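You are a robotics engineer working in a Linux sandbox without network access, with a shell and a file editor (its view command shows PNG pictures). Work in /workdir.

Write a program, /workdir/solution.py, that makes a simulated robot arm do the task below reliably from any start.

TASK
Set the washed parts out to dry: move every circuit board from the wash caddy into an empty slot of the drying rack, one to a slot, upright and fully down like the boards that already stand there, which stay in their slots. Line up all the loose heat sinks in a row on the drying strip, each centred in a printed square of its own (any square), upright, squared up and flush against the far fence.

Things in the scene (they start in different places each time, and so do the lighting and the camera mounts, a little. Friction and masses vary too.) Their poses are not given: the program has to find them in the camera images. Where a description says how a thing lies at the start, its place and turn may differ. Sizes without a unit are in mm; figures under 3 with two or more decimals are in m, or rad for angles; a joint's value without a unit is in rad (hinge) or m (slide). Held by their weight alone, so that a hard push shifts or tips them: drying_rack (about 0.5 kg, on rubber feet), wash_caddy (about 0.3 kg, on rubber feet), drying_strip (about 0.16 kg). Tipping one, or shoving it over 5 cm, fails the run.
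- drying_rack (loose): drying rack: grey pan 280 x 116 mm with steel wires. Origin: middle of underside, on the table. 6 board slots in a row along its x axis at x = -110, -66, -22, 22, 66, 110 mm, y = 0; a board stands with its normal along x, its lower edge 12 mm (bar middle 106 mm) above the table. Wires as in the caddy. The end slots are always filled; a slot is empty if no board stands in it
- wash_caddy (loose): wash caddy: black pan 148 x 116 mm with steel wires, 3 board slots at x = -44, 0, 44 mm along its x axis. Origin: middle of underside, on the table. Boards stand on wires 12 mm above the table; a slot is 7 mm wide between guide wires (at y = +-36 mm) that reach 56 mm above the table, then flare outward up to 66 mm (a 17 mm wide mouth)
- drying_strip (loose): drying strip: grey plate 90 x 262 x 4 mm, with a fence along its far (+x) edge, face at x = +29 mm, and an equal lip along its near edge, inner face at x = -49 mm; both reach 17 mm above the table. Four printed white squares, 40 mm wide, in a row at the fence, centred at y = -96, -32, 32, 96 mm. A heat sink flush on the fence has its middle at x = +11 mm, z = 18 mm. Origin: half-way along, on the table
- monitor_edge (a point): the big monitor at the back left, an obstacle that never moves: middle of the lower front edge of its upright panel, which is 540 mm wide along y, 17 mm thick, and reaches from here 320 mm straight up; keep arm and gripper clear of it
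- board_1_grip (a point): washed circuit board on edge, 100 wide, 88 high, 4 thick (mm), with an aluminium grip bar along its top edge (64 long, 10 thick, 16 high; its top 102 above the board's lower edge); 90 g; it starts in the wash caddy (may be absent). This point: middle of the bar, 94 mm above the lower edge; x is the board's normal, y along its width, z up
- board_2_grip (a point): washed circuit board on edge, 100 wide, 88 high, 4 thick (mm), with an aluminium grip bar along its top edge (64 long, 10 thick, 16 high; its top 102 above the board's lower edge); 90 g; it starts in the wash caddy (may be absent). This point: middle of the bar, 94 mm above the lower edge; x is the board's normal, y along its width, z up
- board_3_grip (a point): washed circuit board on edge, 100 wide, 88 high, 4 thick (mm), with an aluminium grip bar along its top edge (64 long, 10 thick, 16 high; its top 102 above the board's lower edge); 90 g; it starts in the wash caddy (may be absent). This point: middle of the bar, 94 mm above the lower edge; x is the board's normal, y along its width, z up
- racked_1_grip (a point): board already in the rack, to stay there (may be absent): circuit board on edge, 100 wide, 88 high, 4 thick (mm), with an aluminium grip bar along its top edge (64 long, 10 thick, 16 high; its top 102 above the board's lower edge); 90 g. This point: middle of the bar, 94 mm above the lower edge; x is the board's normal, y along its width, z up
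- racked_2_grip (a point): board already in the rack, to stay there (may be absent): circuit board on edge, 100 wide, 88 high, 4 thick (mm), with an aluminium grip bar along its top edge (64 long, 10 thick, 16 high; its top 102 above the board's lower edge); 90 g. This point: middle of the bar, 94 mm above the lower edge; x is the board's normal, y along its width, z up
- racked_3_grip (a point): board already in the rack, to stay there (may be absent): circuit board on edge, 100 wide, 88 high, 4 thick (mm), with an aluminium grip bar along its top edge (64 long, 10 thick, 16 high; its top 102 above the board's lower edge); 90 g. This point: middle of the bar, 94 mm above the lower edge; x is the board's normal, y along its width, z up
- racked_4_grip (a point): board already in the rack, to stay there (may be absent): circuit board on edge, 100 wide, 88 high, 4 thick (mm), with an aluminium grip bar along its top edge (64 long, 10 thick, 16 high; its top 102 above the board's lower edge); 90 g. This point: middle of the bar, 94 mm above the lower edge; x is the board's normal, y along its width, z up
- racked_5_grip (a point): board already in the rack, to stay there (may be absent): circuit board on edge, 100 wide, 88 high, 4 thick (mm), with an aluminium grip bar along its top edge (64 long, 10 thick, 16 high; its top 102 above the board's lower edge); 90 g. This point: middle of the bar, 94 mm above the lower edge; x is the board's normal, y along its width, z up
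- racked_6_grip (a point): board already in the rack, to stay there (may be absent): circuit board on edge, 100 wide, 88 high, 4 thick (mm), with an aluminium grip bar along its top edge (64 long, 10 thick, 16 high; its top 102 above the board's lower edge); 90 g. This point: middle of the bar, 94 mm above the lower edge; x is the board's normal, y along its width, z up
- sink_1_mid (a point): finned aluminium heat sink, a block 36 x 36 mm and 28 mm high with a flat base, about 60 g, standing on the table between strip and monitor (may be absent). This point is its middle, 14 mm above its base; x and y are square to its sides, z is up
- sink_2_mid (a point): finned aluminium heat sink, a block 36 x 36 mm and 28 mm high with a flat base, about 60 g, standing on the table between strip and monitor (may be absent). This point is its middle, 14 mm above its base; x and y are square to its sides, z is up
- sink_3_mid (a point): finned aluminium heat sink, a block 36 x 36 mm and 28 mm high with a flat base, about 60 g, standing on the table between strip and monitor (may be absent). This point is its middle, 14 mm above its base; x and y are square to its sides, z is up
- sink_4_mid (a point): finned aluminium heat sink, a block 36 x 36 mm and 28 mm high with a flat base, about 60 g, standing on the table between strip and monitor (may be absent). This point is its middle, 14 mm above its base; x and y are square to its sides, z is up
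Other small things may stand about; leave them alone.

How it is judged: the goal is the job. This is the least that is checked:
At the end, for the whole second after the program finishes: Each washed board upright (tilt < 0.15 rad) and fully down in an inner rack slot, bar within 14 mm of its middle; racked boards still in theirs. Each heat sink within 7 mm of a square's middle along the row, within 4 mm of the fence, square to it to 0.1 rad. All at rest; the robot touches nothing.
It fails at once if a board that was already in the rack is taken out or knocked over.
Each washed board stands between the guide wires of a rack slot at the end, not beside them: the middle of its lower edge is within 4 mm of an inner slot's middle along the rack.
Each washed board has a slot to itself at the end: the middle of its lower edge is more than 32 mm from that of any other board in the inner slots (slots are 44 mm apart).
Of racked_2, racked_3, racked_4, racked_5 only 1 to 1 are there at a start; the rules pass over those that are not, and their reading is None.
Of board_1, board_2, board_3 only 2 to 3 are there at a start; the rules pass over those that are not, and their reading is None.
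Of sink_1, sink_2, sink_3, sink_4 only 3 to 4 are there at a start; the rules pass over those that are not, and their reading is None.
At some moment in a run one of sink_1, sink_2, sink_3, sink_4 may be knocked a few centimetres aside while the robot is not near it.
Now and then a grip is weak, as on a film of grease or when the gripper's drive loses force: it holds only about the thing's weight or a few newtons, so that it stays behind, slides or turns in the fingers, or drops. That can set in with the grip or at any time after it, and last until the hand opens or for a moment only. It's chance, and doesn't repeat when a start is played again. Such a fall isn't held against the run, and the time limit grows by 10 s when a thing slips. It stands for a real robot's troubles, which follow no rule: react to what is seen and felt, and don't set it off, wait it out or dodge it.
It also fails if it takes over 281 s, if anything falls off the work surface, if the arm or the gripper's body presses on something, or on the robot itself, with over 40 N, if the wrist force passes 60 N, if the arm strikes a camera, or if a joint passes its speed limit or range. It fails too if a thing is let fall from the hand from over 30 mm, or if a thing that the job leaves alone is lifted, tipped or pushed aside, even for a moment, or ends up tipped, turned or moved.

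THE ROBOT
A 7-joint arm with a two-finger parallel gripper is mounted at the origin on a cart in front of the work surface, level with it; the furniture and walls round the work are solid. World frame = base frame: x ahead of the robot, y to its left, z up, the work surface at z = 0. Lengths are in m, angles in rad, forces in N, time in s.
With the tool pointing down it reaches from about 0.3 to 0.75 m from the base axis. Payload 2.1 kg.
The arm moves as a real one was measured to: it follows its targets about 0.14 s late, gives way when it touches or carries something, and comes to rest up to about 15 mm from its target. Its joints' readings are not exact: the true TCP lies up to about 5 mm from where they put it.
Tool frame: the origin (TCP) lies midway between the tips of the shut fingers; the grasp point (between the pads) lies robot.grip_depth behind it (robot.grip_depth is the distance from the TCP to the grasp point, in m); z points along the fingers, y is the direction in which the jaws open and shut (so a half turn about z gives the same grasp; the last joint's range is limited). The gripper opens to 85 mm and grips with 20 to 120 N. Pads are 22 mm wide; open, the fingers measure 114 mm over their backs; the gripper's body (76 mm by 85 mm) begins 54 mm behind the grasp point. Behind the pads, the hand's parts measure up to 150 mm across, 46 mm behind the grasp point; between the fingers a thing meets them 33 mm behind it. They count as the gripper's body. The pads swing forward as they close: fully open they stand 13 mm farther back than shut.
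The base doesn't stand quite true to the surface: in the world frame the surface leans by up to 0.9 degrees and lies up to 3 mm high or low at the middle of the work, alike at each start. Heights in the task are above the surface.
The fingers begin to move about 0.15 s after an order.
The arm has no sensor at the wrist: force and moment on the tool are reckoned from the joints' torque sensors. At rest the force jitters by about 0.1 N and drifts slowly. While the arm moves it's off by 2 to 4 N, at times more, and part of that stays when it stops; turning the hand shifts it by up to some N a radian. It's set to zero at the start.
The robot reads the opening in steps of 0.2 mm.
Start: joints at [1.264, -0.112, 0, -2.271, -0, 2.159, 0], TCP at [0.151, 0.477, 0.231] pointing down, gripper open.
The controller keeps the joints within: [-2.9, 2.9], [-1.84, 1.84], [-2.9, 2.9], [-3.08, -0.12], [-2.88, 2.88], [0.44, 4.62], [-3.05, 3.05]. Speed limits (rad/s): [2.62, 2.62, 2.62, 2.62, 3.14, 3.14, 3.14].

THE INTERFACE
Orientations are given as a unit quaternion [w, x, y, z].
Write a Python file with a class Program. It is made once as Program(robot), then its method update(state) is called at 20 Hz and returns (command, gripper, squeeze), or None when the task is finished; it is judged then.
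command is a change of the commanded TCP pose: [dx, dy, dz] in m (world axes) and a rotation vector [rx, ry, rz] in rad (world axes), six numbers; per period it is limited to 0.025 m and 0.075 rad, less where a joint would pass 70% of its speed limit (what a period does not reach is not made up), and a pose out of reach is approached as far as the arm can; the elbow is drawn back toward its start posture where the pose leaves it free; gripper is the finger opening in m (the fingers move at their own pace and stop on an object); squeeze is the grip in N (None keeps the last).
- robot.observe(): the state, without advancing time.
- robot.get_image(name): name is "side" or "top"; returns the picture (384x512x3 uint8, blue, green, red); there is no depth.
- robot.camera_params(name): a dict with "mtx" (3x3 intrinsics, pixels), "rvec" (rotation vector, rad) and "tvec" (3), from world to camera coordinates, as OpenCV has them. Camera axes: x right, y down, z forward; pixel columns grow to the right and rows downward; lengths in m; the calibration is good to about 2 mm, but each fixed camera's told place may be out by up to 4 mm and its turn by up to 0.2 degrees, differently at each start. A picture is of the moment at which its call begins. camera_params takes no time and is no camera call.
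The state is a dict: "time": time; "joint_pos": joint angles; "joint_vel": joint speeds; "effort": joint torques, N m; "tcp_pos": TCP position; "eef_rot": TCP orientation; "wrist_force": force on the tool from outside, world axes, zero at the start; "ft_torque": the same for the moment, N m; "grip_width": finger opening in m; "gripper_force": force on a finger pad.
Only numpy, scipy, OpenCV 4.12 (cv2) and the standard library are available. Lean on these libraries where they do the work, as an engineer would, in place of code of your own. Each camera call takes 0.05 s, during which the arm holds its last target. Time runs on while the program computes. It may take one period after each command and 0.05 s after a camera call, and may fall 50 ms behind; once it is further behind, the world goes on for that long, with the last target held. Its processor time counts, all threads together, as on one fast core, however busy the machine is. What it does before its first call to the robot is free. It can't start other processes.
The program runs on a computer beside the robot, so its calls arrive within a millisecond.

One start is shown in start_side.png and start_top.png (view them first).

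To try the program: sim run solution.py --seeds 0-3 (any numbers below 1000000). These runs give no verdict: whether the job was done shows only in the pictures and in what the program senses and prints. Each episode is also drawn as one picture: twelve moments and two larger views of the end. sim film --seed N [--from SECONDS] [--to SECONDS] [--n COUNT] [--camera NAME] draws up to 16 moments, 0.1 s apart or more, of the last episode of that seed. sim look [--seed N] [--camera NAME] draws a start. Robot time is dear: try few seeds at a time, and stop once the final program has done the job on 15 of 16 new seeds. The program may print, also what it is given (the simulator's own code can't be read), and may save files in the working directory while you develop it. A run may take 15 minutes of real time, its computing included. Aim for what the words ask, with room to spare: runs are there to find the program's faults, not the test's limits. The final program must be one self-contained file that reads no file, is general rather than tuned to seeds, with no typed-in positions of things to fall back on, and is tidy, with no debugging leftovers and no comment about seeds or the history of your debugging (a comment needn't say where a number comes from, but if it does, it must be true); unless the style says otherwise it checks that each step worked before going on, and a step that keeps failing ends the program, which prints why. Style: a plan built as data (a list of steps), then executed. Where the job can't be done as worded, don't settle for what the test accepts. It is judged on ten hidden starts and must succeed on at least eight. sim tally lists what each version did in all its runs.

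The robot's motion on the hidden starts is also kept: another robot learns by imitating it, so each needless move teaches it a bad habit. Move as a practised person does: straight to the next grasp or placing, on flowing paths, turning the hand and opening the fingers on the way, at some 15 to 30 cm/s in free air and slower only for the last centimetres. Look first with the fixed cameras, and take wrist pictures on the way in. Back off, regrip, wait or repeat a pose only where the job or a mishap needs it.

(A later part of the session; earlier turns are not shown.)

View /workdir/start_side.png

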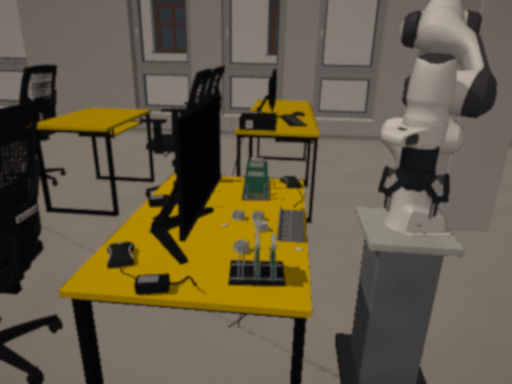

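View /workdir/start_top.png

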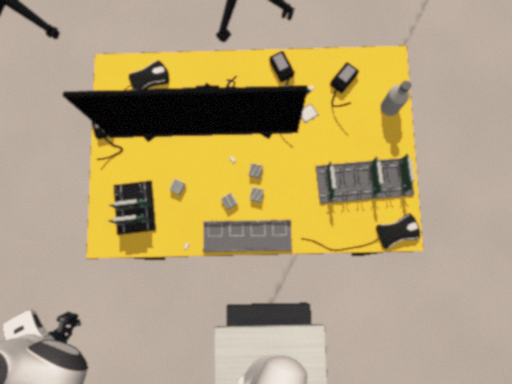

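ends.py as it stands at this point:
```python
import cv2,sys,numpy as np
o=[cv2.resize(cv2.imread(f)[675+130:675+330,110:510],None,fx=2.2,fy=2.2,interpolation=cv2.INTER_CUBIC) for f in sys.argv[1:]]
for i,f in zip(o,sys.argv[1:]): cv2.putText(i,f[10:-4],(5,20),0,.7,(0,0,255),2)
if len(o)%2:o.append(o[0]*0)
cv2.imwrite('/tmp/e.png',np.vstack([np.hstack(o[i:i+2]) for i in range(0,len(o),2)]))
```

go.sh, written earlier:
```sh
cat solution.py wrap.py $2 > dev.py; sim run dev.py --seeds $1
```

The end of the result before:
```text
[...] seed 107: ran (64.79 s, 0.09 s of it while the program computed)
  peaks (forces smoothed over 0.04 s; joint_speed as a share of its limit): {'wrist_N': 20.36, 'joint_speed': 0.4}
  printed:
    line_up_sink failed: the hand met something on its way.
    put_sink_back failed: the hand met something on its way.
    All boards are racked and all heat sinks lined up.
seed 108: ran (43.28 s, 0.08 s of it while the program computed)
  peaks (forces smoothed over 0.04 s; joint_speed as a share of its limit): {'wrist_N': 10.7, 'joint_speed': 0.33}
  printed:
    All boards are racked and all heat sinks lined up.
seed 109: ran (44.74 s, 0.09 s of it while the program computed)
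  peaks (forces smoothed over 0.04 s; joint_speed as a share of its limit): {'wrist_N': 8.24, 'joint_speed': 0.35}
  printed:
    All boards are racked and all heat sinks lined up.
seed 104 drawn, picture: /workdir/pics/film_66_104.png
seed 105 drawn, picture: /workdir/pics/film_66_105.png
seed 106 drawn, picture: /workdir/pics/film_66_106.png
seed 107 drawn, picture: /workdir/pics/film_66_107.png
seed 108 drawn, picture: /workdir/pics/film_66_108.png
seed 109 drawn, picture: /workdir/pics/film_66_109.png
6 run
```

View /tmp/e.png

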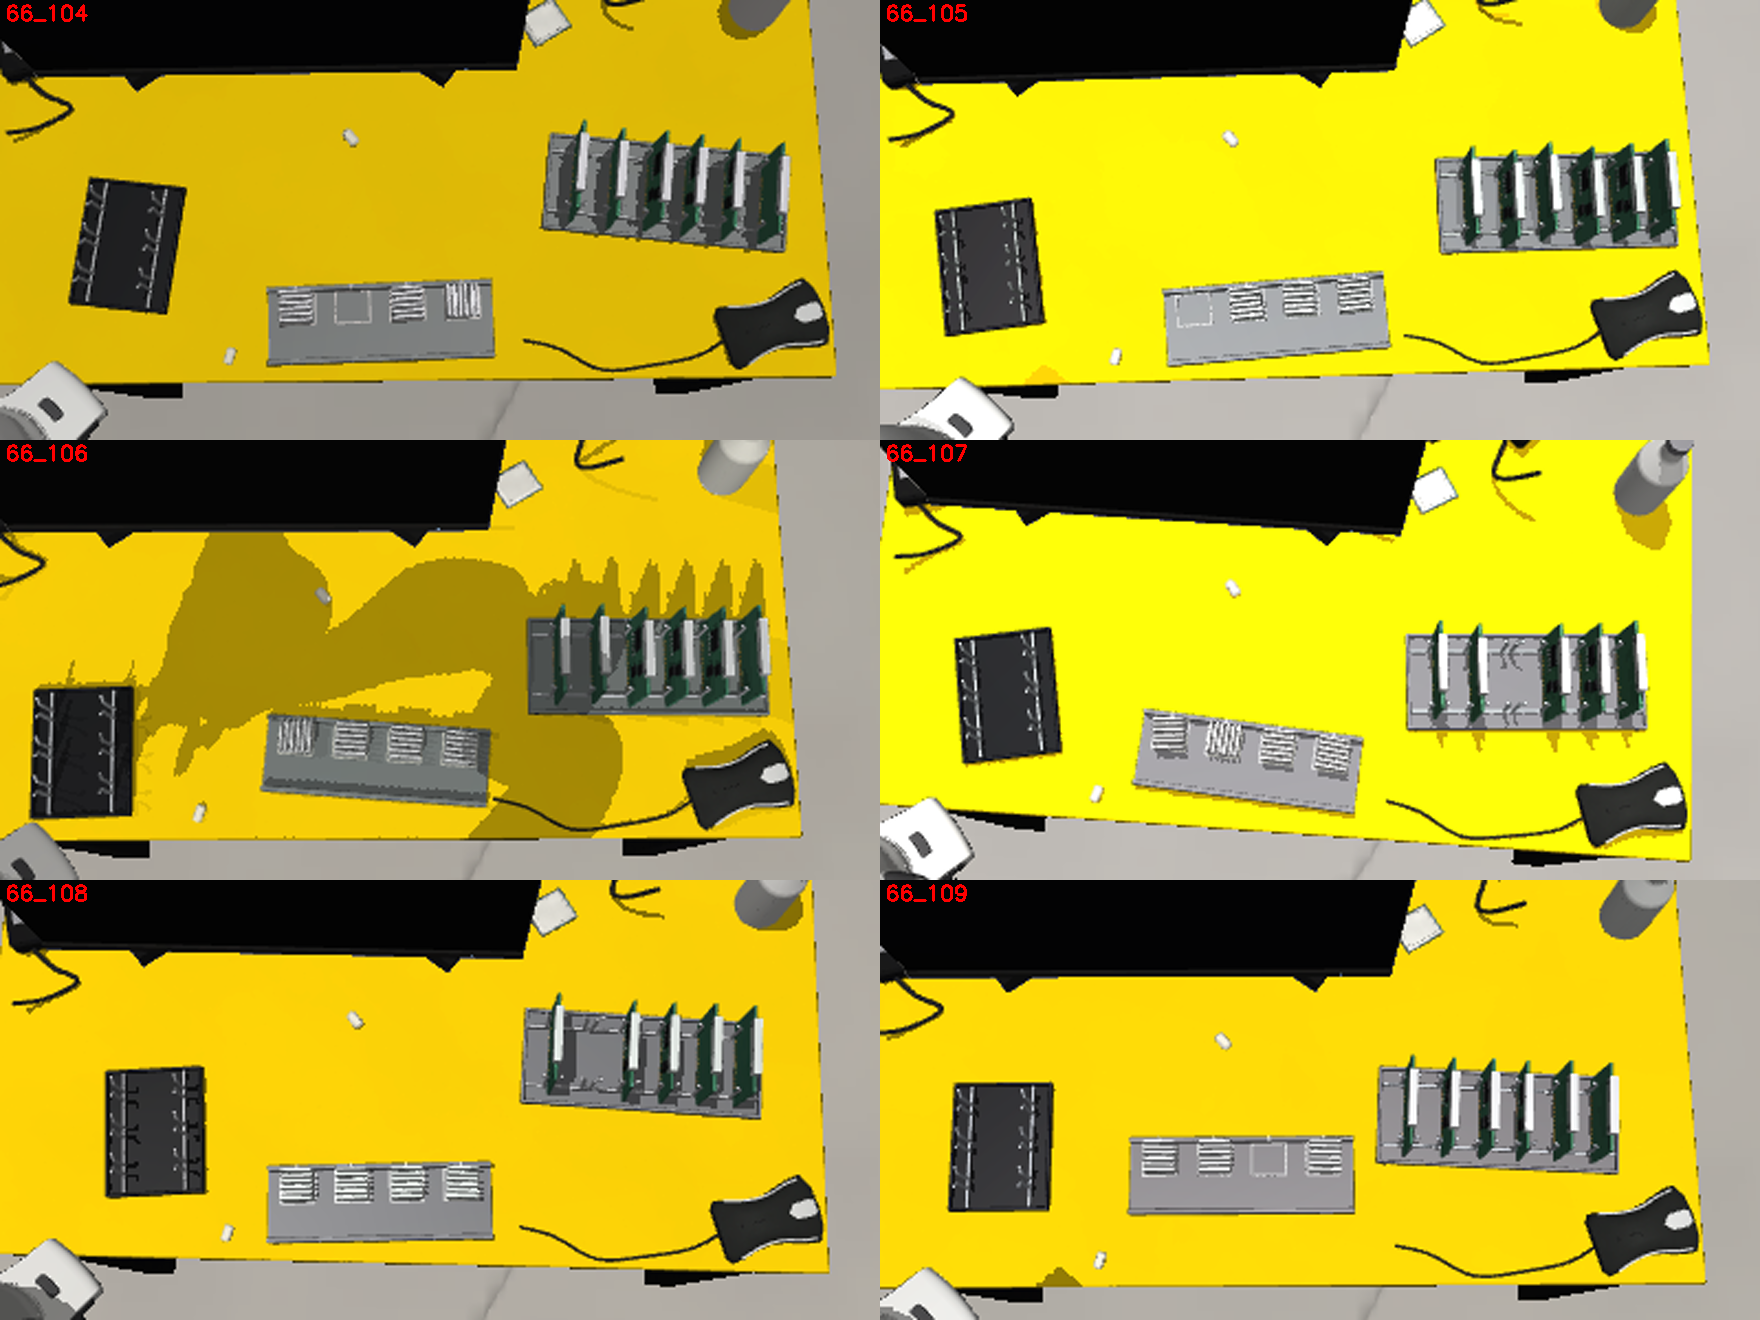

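```bash
cd /workdir && sim tally | tail -3
```

View /workdir/pics/film_66_107.png

```text
version 12, dev.py: 2 runs, on seeds 23-24; peak wrist force 10 N, highest fall 3 mm, largest shift of a thing to be left alone 0 mm
version 13, dev.py: 2 runs, on seeds 23-24; peak wrist force 26 N, highest fall 0 mm, largest shift of a thing to be left alone 0 mm
version 14, solution.py as it stands: 10 runs, on seeds 100-109; peak wrist force 20 N, highest fall 0 mm, largest shift of a thing to be left alone 1 mm
```

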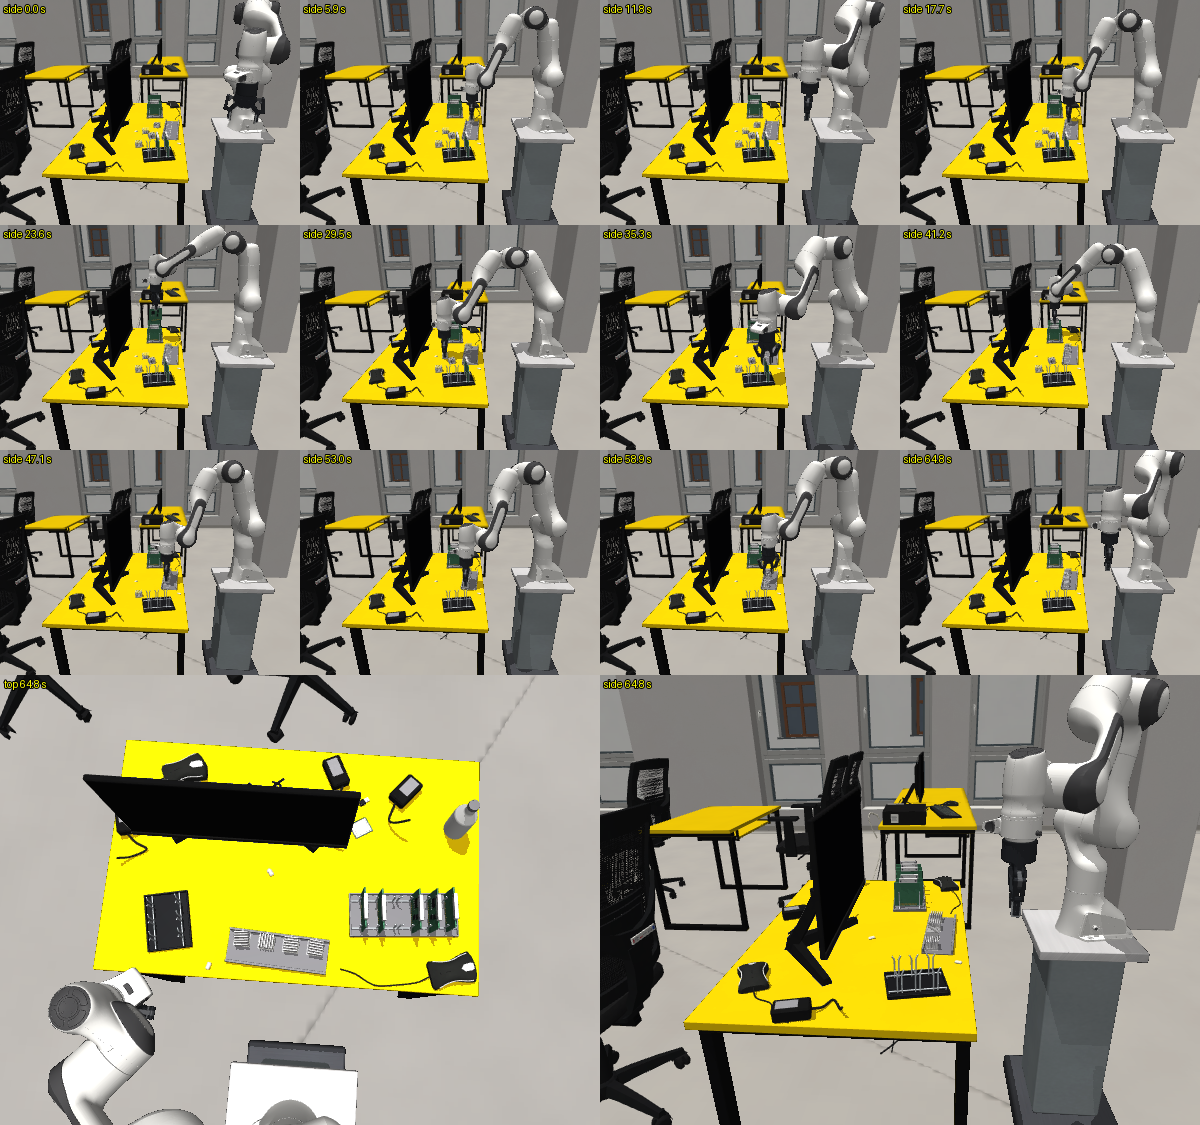

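```bash
cd /workdir && sim film --seed 107 --from 3.5 --to 9.5 --n 16 --camera side; sim film --seed 107 --from 0 --to 12 --n 4 --camera top; cat tr.py
```

```text
picture: /workdir/pics/part_1_107.png
picture: /workdir/pics/part_2_107.png
import pickle,sys,numpy as np
np.set_printoptions(precision=1,suppress=True,linewidth=170,floatmode='fixed')
d=pickle.load(open('logs/%s.pkl'%sys.argv[1],'rb'));a,b=map(float,sys.argv[2:4]);k=int(sys.argv[4]) if len(sys.argv)>4 else 1
for st,e,g,c,n,p in d['log'][::k]:
    if a<=st['time']<=b: print('%.2f'%st['time'],p[:4]*1e3,e[:3]*1e3,st['wrist_force'],'%.0f %.1f %.1f %dms'%(g*1e3,st['grip_width']*1e3,st['gripper_force'],c*1e3))
```

View /workdir/pics/part_1_107.png

View /workdir/pics/part_2_107.png

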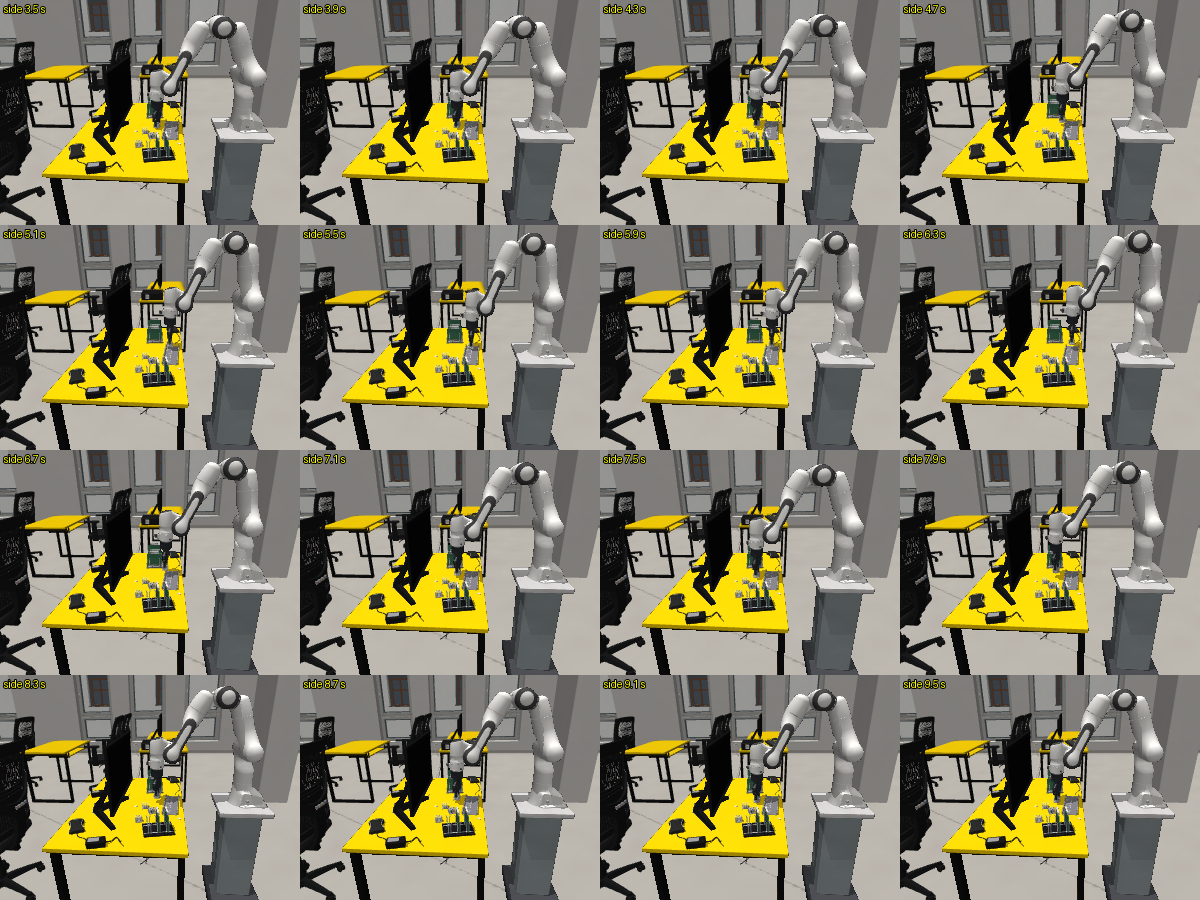

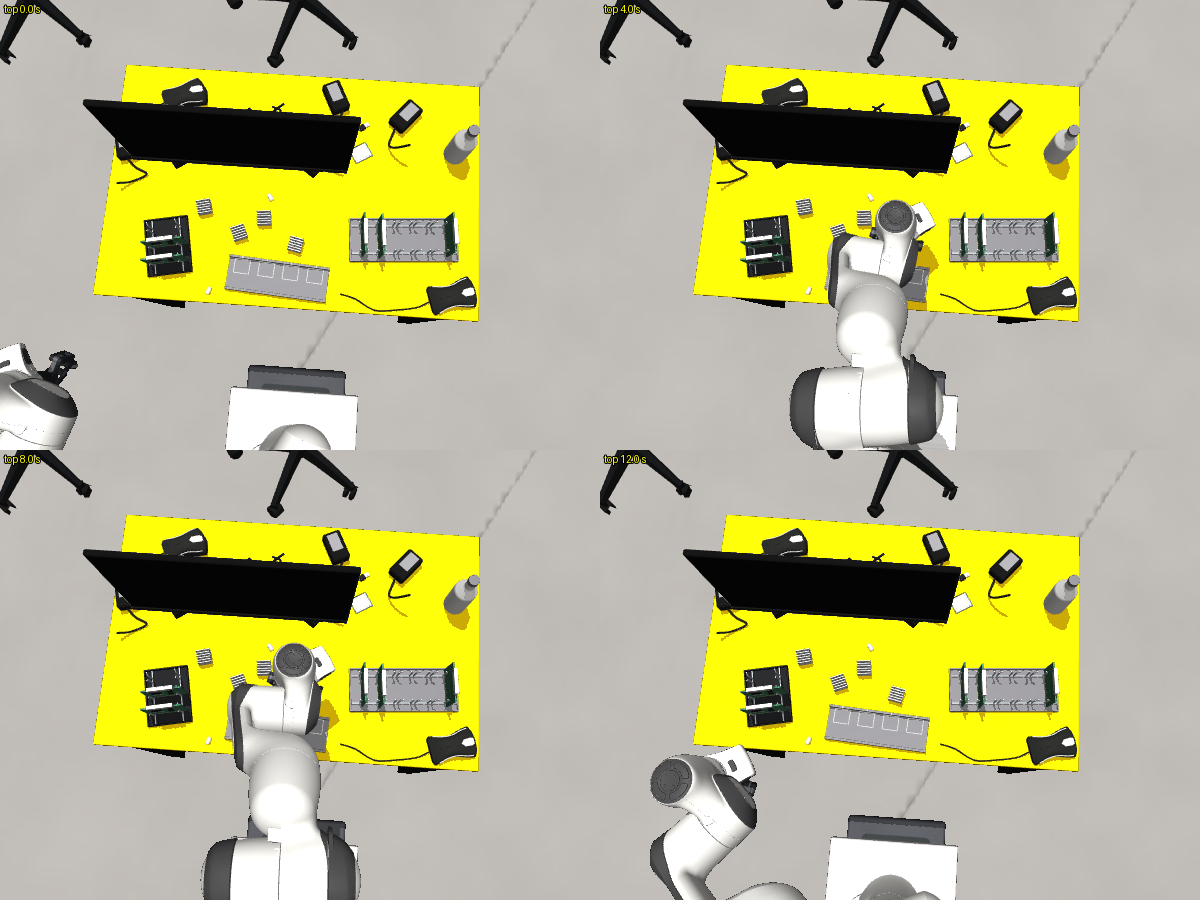

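```bash
cd /workdir && cat > hook_short.py <<'E'

_P2=Program
class Program(_P2):
    def update(s,st):
        if st['time']>9: s._save(); return None
        return super().update(st)
E
sh go.sh 107 hook_short.py | tee out2.txt; python3 tr.py $(grep -o "log [0-9]*" out2.txt | cut -c5-) 3.2 7.5
```

```text
seed 107: ran (10.33 s, 0.08 s of it while the program computed)
  peaks (forces smoothed over 0.04 s; joint_speed as a share of its limit): {'wrist_N': 10.14, 'joint_speed': 0.33}
  printed:
    log 44875
seed 107 drawn, picture: /workdir/pics/film_67_107.png
1 run
3.23 [ 521.0   17.8   14.9 -215.8] [-0.6  2.0 -2.4] [-0.4  1.3  1.3] 60 60.1 0.0 0ms
3.28 [ 520.7   18.6   12.9 -215.0] [-0.3  1.3 -2.0] [-0.2  1.3  1.7] 60 60.1 0.0 0ms
3.33 [ 520.4   19.5   10.9 -213.8] [ 0.0  0.4 -1.0] [-0.4  1.5  1.5] 0 60.1 0.0 0ms
3.38 [ 520.1   20.2    9.2 -212.6] [ 0.4 -0.4  0.1] [-0.5  1.4  1.5] 0 60.1 0.0 0ms
3.43 [ 519.8   20.7    8.1 -212.1] [ 0.6 -0.8  1.0] [-0.1  1.5  1.3] 0 60.1 0.0 0ms
3.48 [ 519.8   20.8    7.8 -212.3] [ 0.6 -0.9  1.2] [-0.3  1.4  2.0] 0 60.1 0.0 0ms
3.53 [ 520.2   20.6    7.9 -213.0] [ 0.2 -0.8  1.1] [0.1 1.2 1.3] 0 54.1 0.0 0ms
3.58 [ 520.6   20.4    8.0 -213.8] [-0.2 -0.5  1.0] [-0.1  1.1  1.5] 0 46.9 0.0 0ms
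3.63 [ 520.9   20.2    8.0 -213.7] [-0.4 -0.4  1.0] [-0.2  1.4  1.6] 0 39.2 0.0 0ms
3.68 [ 521.5   20.2    8.7 -211.6] [-1.1 -0.3  0.3] [-0.8  1.9  1.2] 0 35.2 50.8 0ms
3.73 [ 522.0   20.2    9.2 -209.1] [-1.6 -0.3 -0.2] [-0.5  1.5 -0.0] 0 35.2 50.8 1ms
3.78 [ 521.9   20.3    9.0 -207.3] [-1.5 -0.4 -0.0] [-0.6  1.7 -0.3] 0 35.2 50.8 0ms
3.83 [ 521.8   20.4    8.8 -206.2] [-1.3 -0.5  0.2] [-0.9  1.9 -0.1] 0 35.2 50.8 0ms
3.88 [ 521.7   20.3    8.7 -206.0] [-1.2 -0.5  0.3] [-0.3  1.8  0.0] 0 35.2 50.8 0ms
3.93 [ 521.6   20.1    8.6 -206.3] [-1.1 -0.2  0.5] [-0.2  1.6 -0.0] 0 35.2 50.8 1ms
3.98 [ 521.5   19.7    8.5 -207.0] [-1.1  0.2  0.9] [ 0.0  2.1 -0.2] 0 35.2 50.8 0ms
4.03 [ 521.4   19.4    8.4 -208.0] [-1.0  0.4  1.7] [-0.5  2.3  1.5] 0 35.2 51.1 0ms
4.08 [ 521.5   19.5    8.6 -208.6] [-1.1  0.4  2.8] [ 0.1  1.8 -0.2] 0 35.2 51.0 0ms
4.13 [ 521.9   19.8    9.3 -208.4] [-1.5  0.1  4.2] [-0.4  2.0 -1.3] 0 35.2 51.0 0ms
4.18 [ 522.3   20.1   11.0 -207.5] [-1.9 -0.3  5.4] [-1.0  1.5 -2.4] 0 35.2 51.0 1ms
4.23 [ 522.2   20.3   14.0 -206.8] [-2.1 -0.6  6.0] [-1.4  1.4 -2.2] 0 35.2 51.0 1ms
4.28 [ 522.2   20.2   18.5 -206.0] [-2.5 -0.8  5.6] [-0.9  1.2 -2.1] 0 35.2 51.0 0ms
4.33 [ 522.5   19.7   24.4 -203.7] [-3.8 -0.9  4.1] [-1.2  1.7 -1.8] 0 35.2 51.0 0ms
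4.38 [ 522.5   18.6   30.8 -198.8] [-5.5 -0.9  2.0] [ 0.1  0.2 -1.7] 0 35.2 51.0 0ms
4.43 [ 521.0   16.7   36.7 -195.6] [-6.4 -0.6  0.1] [ 1.7  0.8 -0.3] 0 35.2 51.0 0ms
4.48 [ 517.4   13.9   41.2 -195.1] [-6.1  0.0 -1.1] [ 2.5  1.4 -0.4] 0 35.2 51.0 0ms
4.53 [ 511.8   10.4   44.0 -193.4] [-4.7  0.8 -1.4] [ 1.0  2.3 -1.7] 0 35.2 51.0 0ms
4.58 [ 504.5    6.7   45.4 -186.0] [-2.5  1.3 -1.0] [ 0.8  2.3 -0.8] 0 35.2 51.0 0ms
4.63 [ 497.0    3.0   45.8 -174.9] [-0.8  1.3 -0.3] [ 0.0  1.6 -1.8] 0 35.2 51.0 0ms
4.68 [ 490.3   -0.7   45.7 -163.8] [-0.5  0.8  0.3] [ 0.4  1.6 -0.1] 0 35.2 51.0 0ms
4.73 [ 483.9   -4.6   45.3 -153.1] [-0.9  0.4  0.8] [0.4 2.3 0.1] 0 35.2 51.0 0ms
4.78 [ 476.9   -8.8   44.8 -141.7] [-0.9  0.1  1.4] [-0.2  3.2 -1.0] 0 35.2 51.0 0ms
4.83 [ 462.1  -18.3   44.3 -116.7] [0.3 0.9 1.9] [-0.0  2.3 -1.4] 0 35.2 51.0 9ms
4.93 [ 455.5  -23.1   44.4 -107.7] [0.7 1.7 1.5] [-0.2  2.2 -1.3] 0 35.2 51.0 0ms
4.98 [450.2 -26.5  44.8 -99.8] [0.5 1.6 0.6] [ 1.2  2.6 -0.2] 0 35.2 51.0 0ms
5.03 [445.8 -29.1  44.8 -92.3] [ 0.2  1.2 -0.5] [ 1.0  2.3 -0.3] 0 35.2 51.0 0ms
5.08 [441.7 -30.8  44.1 -87.5] [ 0.5  0.4 -1.3] [0.3 1.9 0.0] 0 35.2 51.0 0ms
5.13 [437.7 -32.2  42.1 -82.7] [ 1.5 -0.1 -1.7] [0.9 2.5 0.5] 0 35.2 51.0 0ms
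5.18 [434.4 -33.4  39.7 -77.2] [ 2.7 -0.3 -2.0] [1.1 2.4 0.0] 0 35.2 51.0 0ms
5.23 [432.2 -34.4  37.3 -72.3] [ 3.4 -0.2 -2.9] [0.4 2.1 0.9] 0 35.2 51.0 0ms
5.28 [431.4 -35.1  35.1 -69.1] [ 3.6 -0.0 -4.1] [-0.1  1.7  1.3] 0 35.2 51.0 1ms
5.33 [431.3 -35.5  32.5 -67.7] [ 3.2  0.2 -4.9] [0.3 1.3 1.2] 0 35.2 51.0 1ms
5.38 [431.3 -35.5  29.6 -67.2] [ 3.1  0.1 -5.0] [-0.4  1.2  0.9] 0 35.2 51.0 0ms
5.43 [430.8 -35.2  26.1 -66.3] [ 3.7 -0.2 -4.2] [-0.1  1.8  0.2] 0 35.2 51.0 0ms
5.48 [430.1 -34.9  22.6 -65.0] [ 4.4 -0.5 -2.7] [-0.7  1.9  0.2] 0 35.2 51.0 0ms
5.53 [429.9 -34.8  19.7 -64.0] [ 4.8 -0.7 -1.1] [-1.2  1.2 -0.3] 0 35.2 51.0 0ms
5.58 [430.7 -34.8  17.9 -63.7] [ 4.4 -0.7 -0.1] [-0.6  1.1 -1.0] 0 35.2 51.0 0ms
5.63 [432.6 -34.9  17.2 -64.4] [ 3.4 -0.7  0.2] [-0.6  0.8 -1.3] 0 35.2 51.0 0ms
5.68 [435.3 -35.1  17.4 -65.4] [ 2.0 -0.5 -0.2] [ 0.0  0.5 -0.4] 0 35.2 51.0 0ms
5.73 [438.2 -35.5  18.0 -65.9] [ 0.8 -0.3 -0.9] [ 0.5  0.5 -0.6] 0 35.2 51.0 0ms
5.78 [440.4 -35.8  18.6 -66.3] [ 0.4 -0.1 -1.5] [ 0.4  0.7 -1.5] 0 35.2 51.0 0ms
5.83 [441.9 -36.0  18.9 -66.7] [ 0.8  0.0 -1.8] [-0.0  1.3 -1.3] 0 35.2 51.0 0ms
5.88 [443.3 -36.1  18.9 -66.8] [ 1.2  0.0 -2.0] [ 0.0  1.4 -1.6] 0 35.2 51.0 0ms
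5.93 [445.0 -36.2  18.5 -66.7] [ 1.1 -0.0 -2.0] [-0.1  1.6 -0.7] 0 35.2 50.9 0ms
5.98 [446.3 -36.2  17.7 -66.4] [ 0.9 -0.1 -1.8] [ 0.0  1.9 -0.5] 0 35.2 50.9 0ms
6.03 [447.1 -36.2  16.4 -66.2] [ 0.7 -0.1 -1.5] [0.2 2.2 0.3] 0 35.2 50.9 0ms
6.08 [447.4 -36.2  14.9 -66.0] [ 0.8 -0.1 -1.0] [0.6 2.1 0.4] 0 35.2 50.9 0ms
6.13 [447.4 -36.2  13.4 -66.1] [ 1.0 -0.1 -0.4] [0.8 2.0 0.9] 0 35.2 50.9 0ms
6.18 [447.6 -36.3  12.2 -66.5] [0.0 0.0 0.0] [-9.1  2.3 29.9] 48 35.2 54.3 0ms
6.23 [448.4 -36.2  12.4 -66.6] [-0.9 -0.0 -0.2] [0.1 1.0 0.6] 48 35.2 50.9 53ms
6.33 [448.5 -36.2  12.4 -66.6] [-0.9 -0.0 -0.2] [-0.6  0.9  0.4] 48 35.2 50.9 0ms
6.38 [448.5 -36.2  12.4 -66.5] [-0.9 -0.1 -0.2] [-0.7  0.9  1.3] 48 40.9 0.0 0ms
6.43 [448.5 -36.1  12.4 -66.3] [-0.9 -0.2 -0.2] [-0.6  0.7  0.9] 48 47.2 0.0 1ms
6.48 [448.5 -35.9  12.4 -66.1] [-0.9 -0.3 -0.2] [-0.5  0.7  0.4] 48 48.0 0.0 0ms
6.53 [448.5 -35.8  12.4 -65.9] [-0.9 -0.5 -0.2] [-0.4  0.7  0.3] 48 48.0 0.0 0ms
6.58 [448.5 -35.8  12.4 -66.0] [-0.9 -0.5 -0.2] [-0.3  0.6  0.5] 48 48.0 0.0 0ms
6.63 [448.4 -35.8  12.4 -66.4] [-0.9 -0.4  0.0] [-0.2  0.7  0.3] 48 48.0 0.0 0ms
6.68 [448.4 -36.0  12.3 -66.7] [-0.8 -0.3  0.6] [-0.2  1.0  0.1] 48 48.0 0.0 0ms
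6.73 [448.1 -36.0  12.4 -66.9] [-0.5 -0.3  2.0] [0.0 0.7 0.1] 48 48.0 0.0 0ms
6.78 [447.3 -35.7  13.0 -65.4] [ 0.3 -0.5  4.1] [-0.3  1.0 -0.8] 48 48.0 0.0 0ms
6.83 [446.7 -35.3  15.2 -61.4] [ 0.9 -0.8  6.1] [-0.4  0.8 -1.6] 48 48.0 0.0 0ms
6.88 [447.0 -34.6  19.9 -55.5] [ 0.7 -0.9  7.3] [-0.2  1.0 -2.0] 48 48.0 0.0 0ms
6.93 [448.2 -33.7  27.4 -49.2] [-0.4 -0.7  7.2] [ 0.9  0.6 -2.3] 48 48.0 0.0 0ms
6.98 [449.9 -32.1  37.4 -40.4] [-1.8 -0.1  5.6] [ 0.8 -0.4 -1.8] 48 48.0 0.0 0ms
7.03 [451.3 -29.5  49.1 -26.2] [-2.8  0.5  3.1] [-0.8  0.8 -1.8] 48 48.0 0.0 0ms
7.08 [452.2 -25.5  61.5  -7.7] [-3.1  1.1  0.1] [ 0.3  0.2 -0.6] 30 48.0 0.0 0ms
7.13 [452.8 -20.0  73.8  16.6] [-3.0  1.7 -2.7] [-0.7  1.3 -0.3] 30 48.0 0.0 0ms
7.18 [453.2 -13.2  85.2  48.3] [-2.4  2.5 -4.6] [0.0 0.9 0.5] 30 48.0 0.0 0ms
7.23 [453.0  -5.2  95.2  87.1] [-1.1  3.2 -5.1] [0.6 0.2 0.2] 30 48.0 0.0 0ms
7.28 [452.7   4.1 103.8 131.6] [ 0.5  3.8 -4.4] [-0.3 -0.7 -0.3] 30 42.0 0.0 0ms
7.33 [452.9  14.7 111.5 180.2] [ 1.6  3.9 -3.3] [-1.2 -1.2  0.4] 30 34.8 0.0 0ms
7.38 [454.3  26.4 118.4 231.9] [ 1.6  3.4 -2.3] [-1.0  0.2  0.2] 30 30.1 0.0 0ms
7.43 [456.7  38.7 124.6 285.1] [ 0.7  2.5 -2.0] [-0.0 -1.4  0.1] 30 29.9 0.0 0ms
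7.48 [459.2  51.2 129.7 339.7] [-0.3  1.6 -2.1] [ 0.8 -1.7  0.3] 30 29.9 0.0 0ms
```

```bash
cd /workdir && sim run solution.py --seeds 110-115 | tee out.txt; python3 ends.py $(grep -o "pics/film.*png" out.txt); sim tally | tail -3
```

View /tmp/e.png

```text
seed 110: ran (47.93 s, 0.07 s of it while the program computed)
  peaks (forces smoothed over 0.04 s; joint_speed as a share of its limit): {'wrist_N': 9.37, 'joint_speed': 0.39}
  printed:
    All boards are racked and all heat sinks lined up.
seed 111: ran (55.63 s, 0.08 s of it while the program computed)
  peaks (forces smoothed over 0.04 s; joint_speed as a share of its limit): {'wrist_N': 9.87, 'joint_speed': 0.46}
  printed:
    All boards are racked and all heat sinks lined up.
seed 112: ran (11.83 s, 0.08 s of it while the program computed)
  peaks (forces smoothed over 0.04 s; joint_speed as a share of its limit): {'wrist_N': 30.29, 'joint_speed': 0.33}
  printed:
    line_up_sink failed: the hand met something on its way.
    inspect failed: the hand met something on its way.
    inspect failed: the hand met something on its way.
    inspect failed: the hand met something on its way.
    inspect failed: the hand met something on its way.
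    Stopped: inspect keeps failing: the hand met something on its way.
seed 113: ran (47.53 s, 0.08 s of it while the program computed)
  peaks (forces smoothed over 0.04 s; joint_speed as a share of its limit): {'wrist_N': 7.7, 'joint_speed': 0.34}
  printed:
    All boards are racked and all heat sinks lined up.
seed 114: ran (40.08 s, 0.08 s of it while the program computed)
  peaks (forces smoothed over 0.04 s; joint_speed as a share of its limit): {'wrist_N': 9.3, 'joint_speed': 0.4}
  printed:
    All boards are racked and all heat sinks lined up.
seed 115: ran (41.28 s, 0.08 s of it while the program computed)
  peaks (forces smoothed over 0.04 s; joint_speed as a share of its limit): {'wrist_N': 9.53, 'joint_speed': 0.47}
  printed:
    All boards are racked and all heat sinks lined up.
seed 110 drawn, picture: /workdir/pics/film_73_110.png
seed 111 drawn, picture: /workdir/pics/film_73_111.png
seed 112 drawn, picture: /workdir/pics/film_73_112.png
seed 113 drawn, picture: /workdir/pics/film_73_113.png
seed 114 drawn, picture: /workdir/pics/film_73_114.png
seed 115 drawn, picture: /workdir/pics/film_73_115.png
6 run
version 13, dev.py: 2 runs, on seeds 23-24; peak wrist force 26 N, highest fall 0 mm, largest shift of a thing to be left alone 0 mm
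version 14, solution.py as it stands: 16 runs, on seeds 100-115; peak wrist force 30 N, highest fall 4 mm, largest shift of a thing to be left alone 1 mm
version 15, dev.py: 1 runs, on seeds 107; peak wrist force 10 N, highest fall 0 mm, largest shift of a thing to be left alone 0 mm
```

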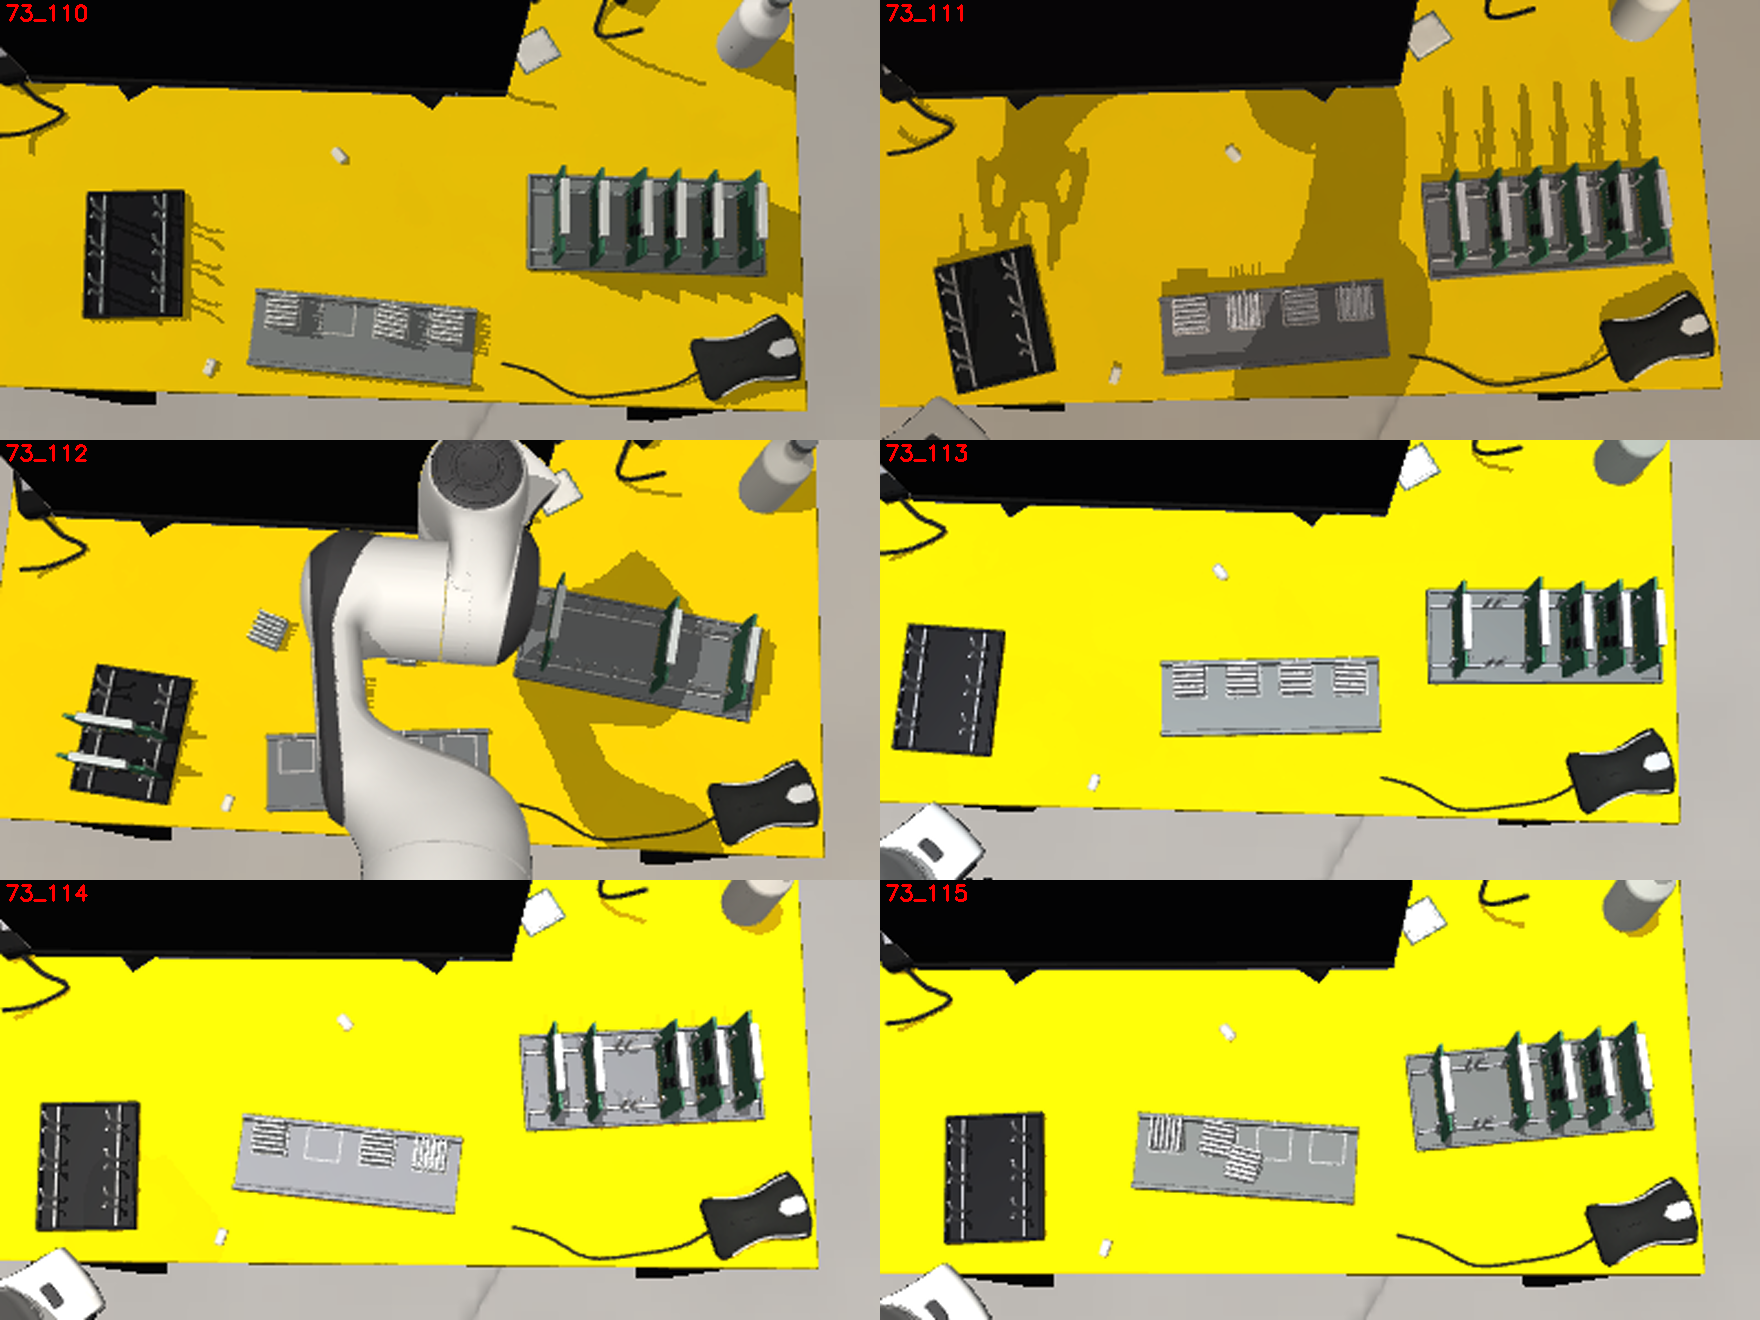

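```bash
cd /workdir && sim film --seed 112 --from 3 --to 9 --n 9 --camera side; sim film --seed 115 --from 20 --to 41.2 --n 16 --camera top
```

View /workdir/pics/film_73_112.png

```text
picture: /workdir/pics/part_3_112.png
picture: /workdir/pics/part_4_115.png
```

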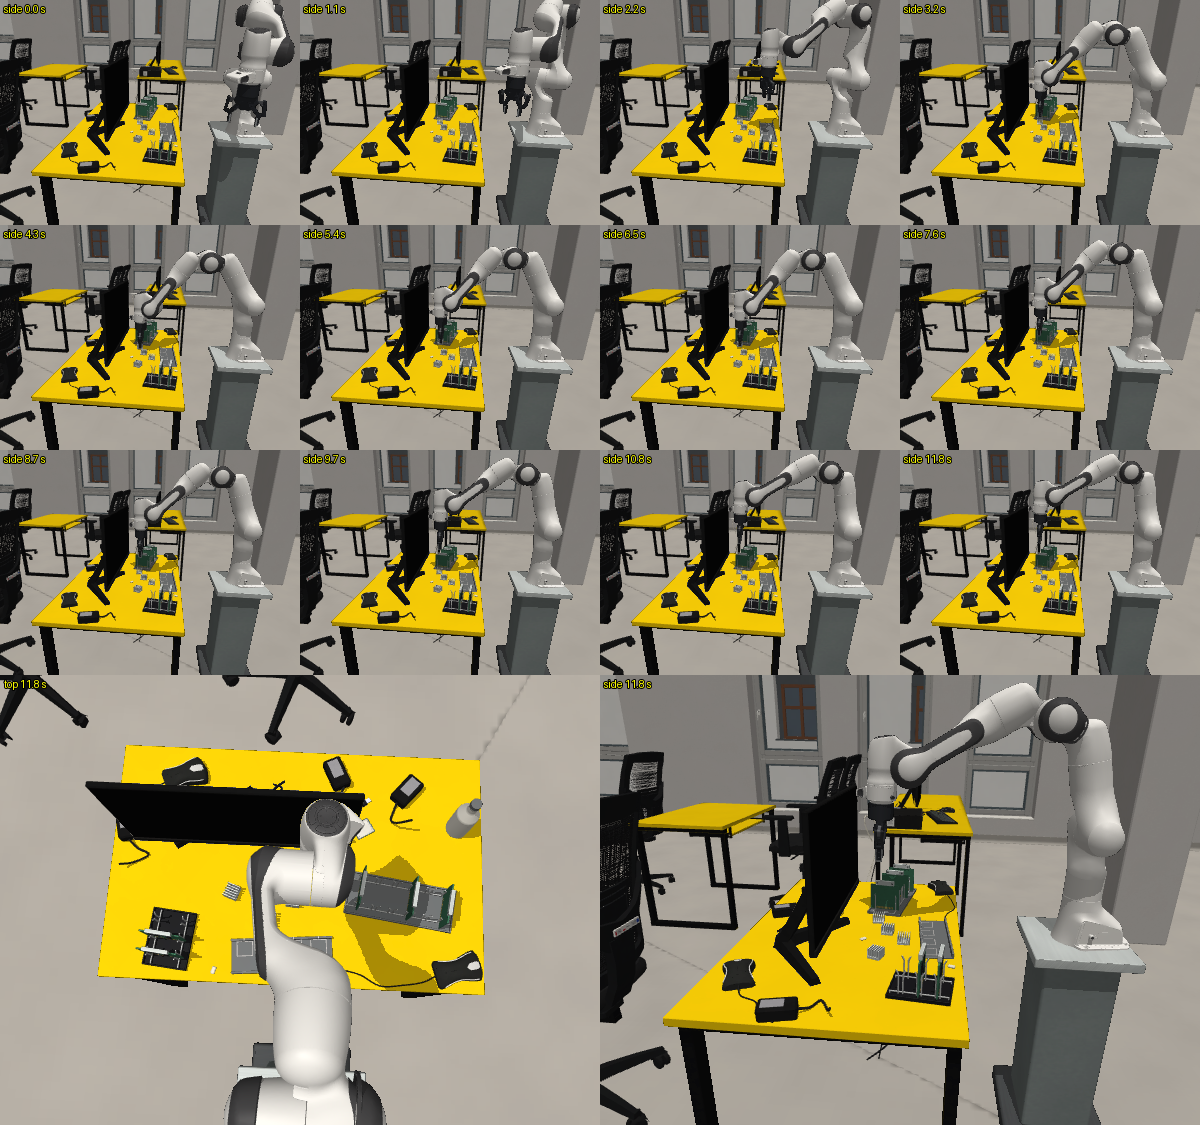

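View /workdir/pics/part_3_112.png

View /workdir/pics/part_4_115.png

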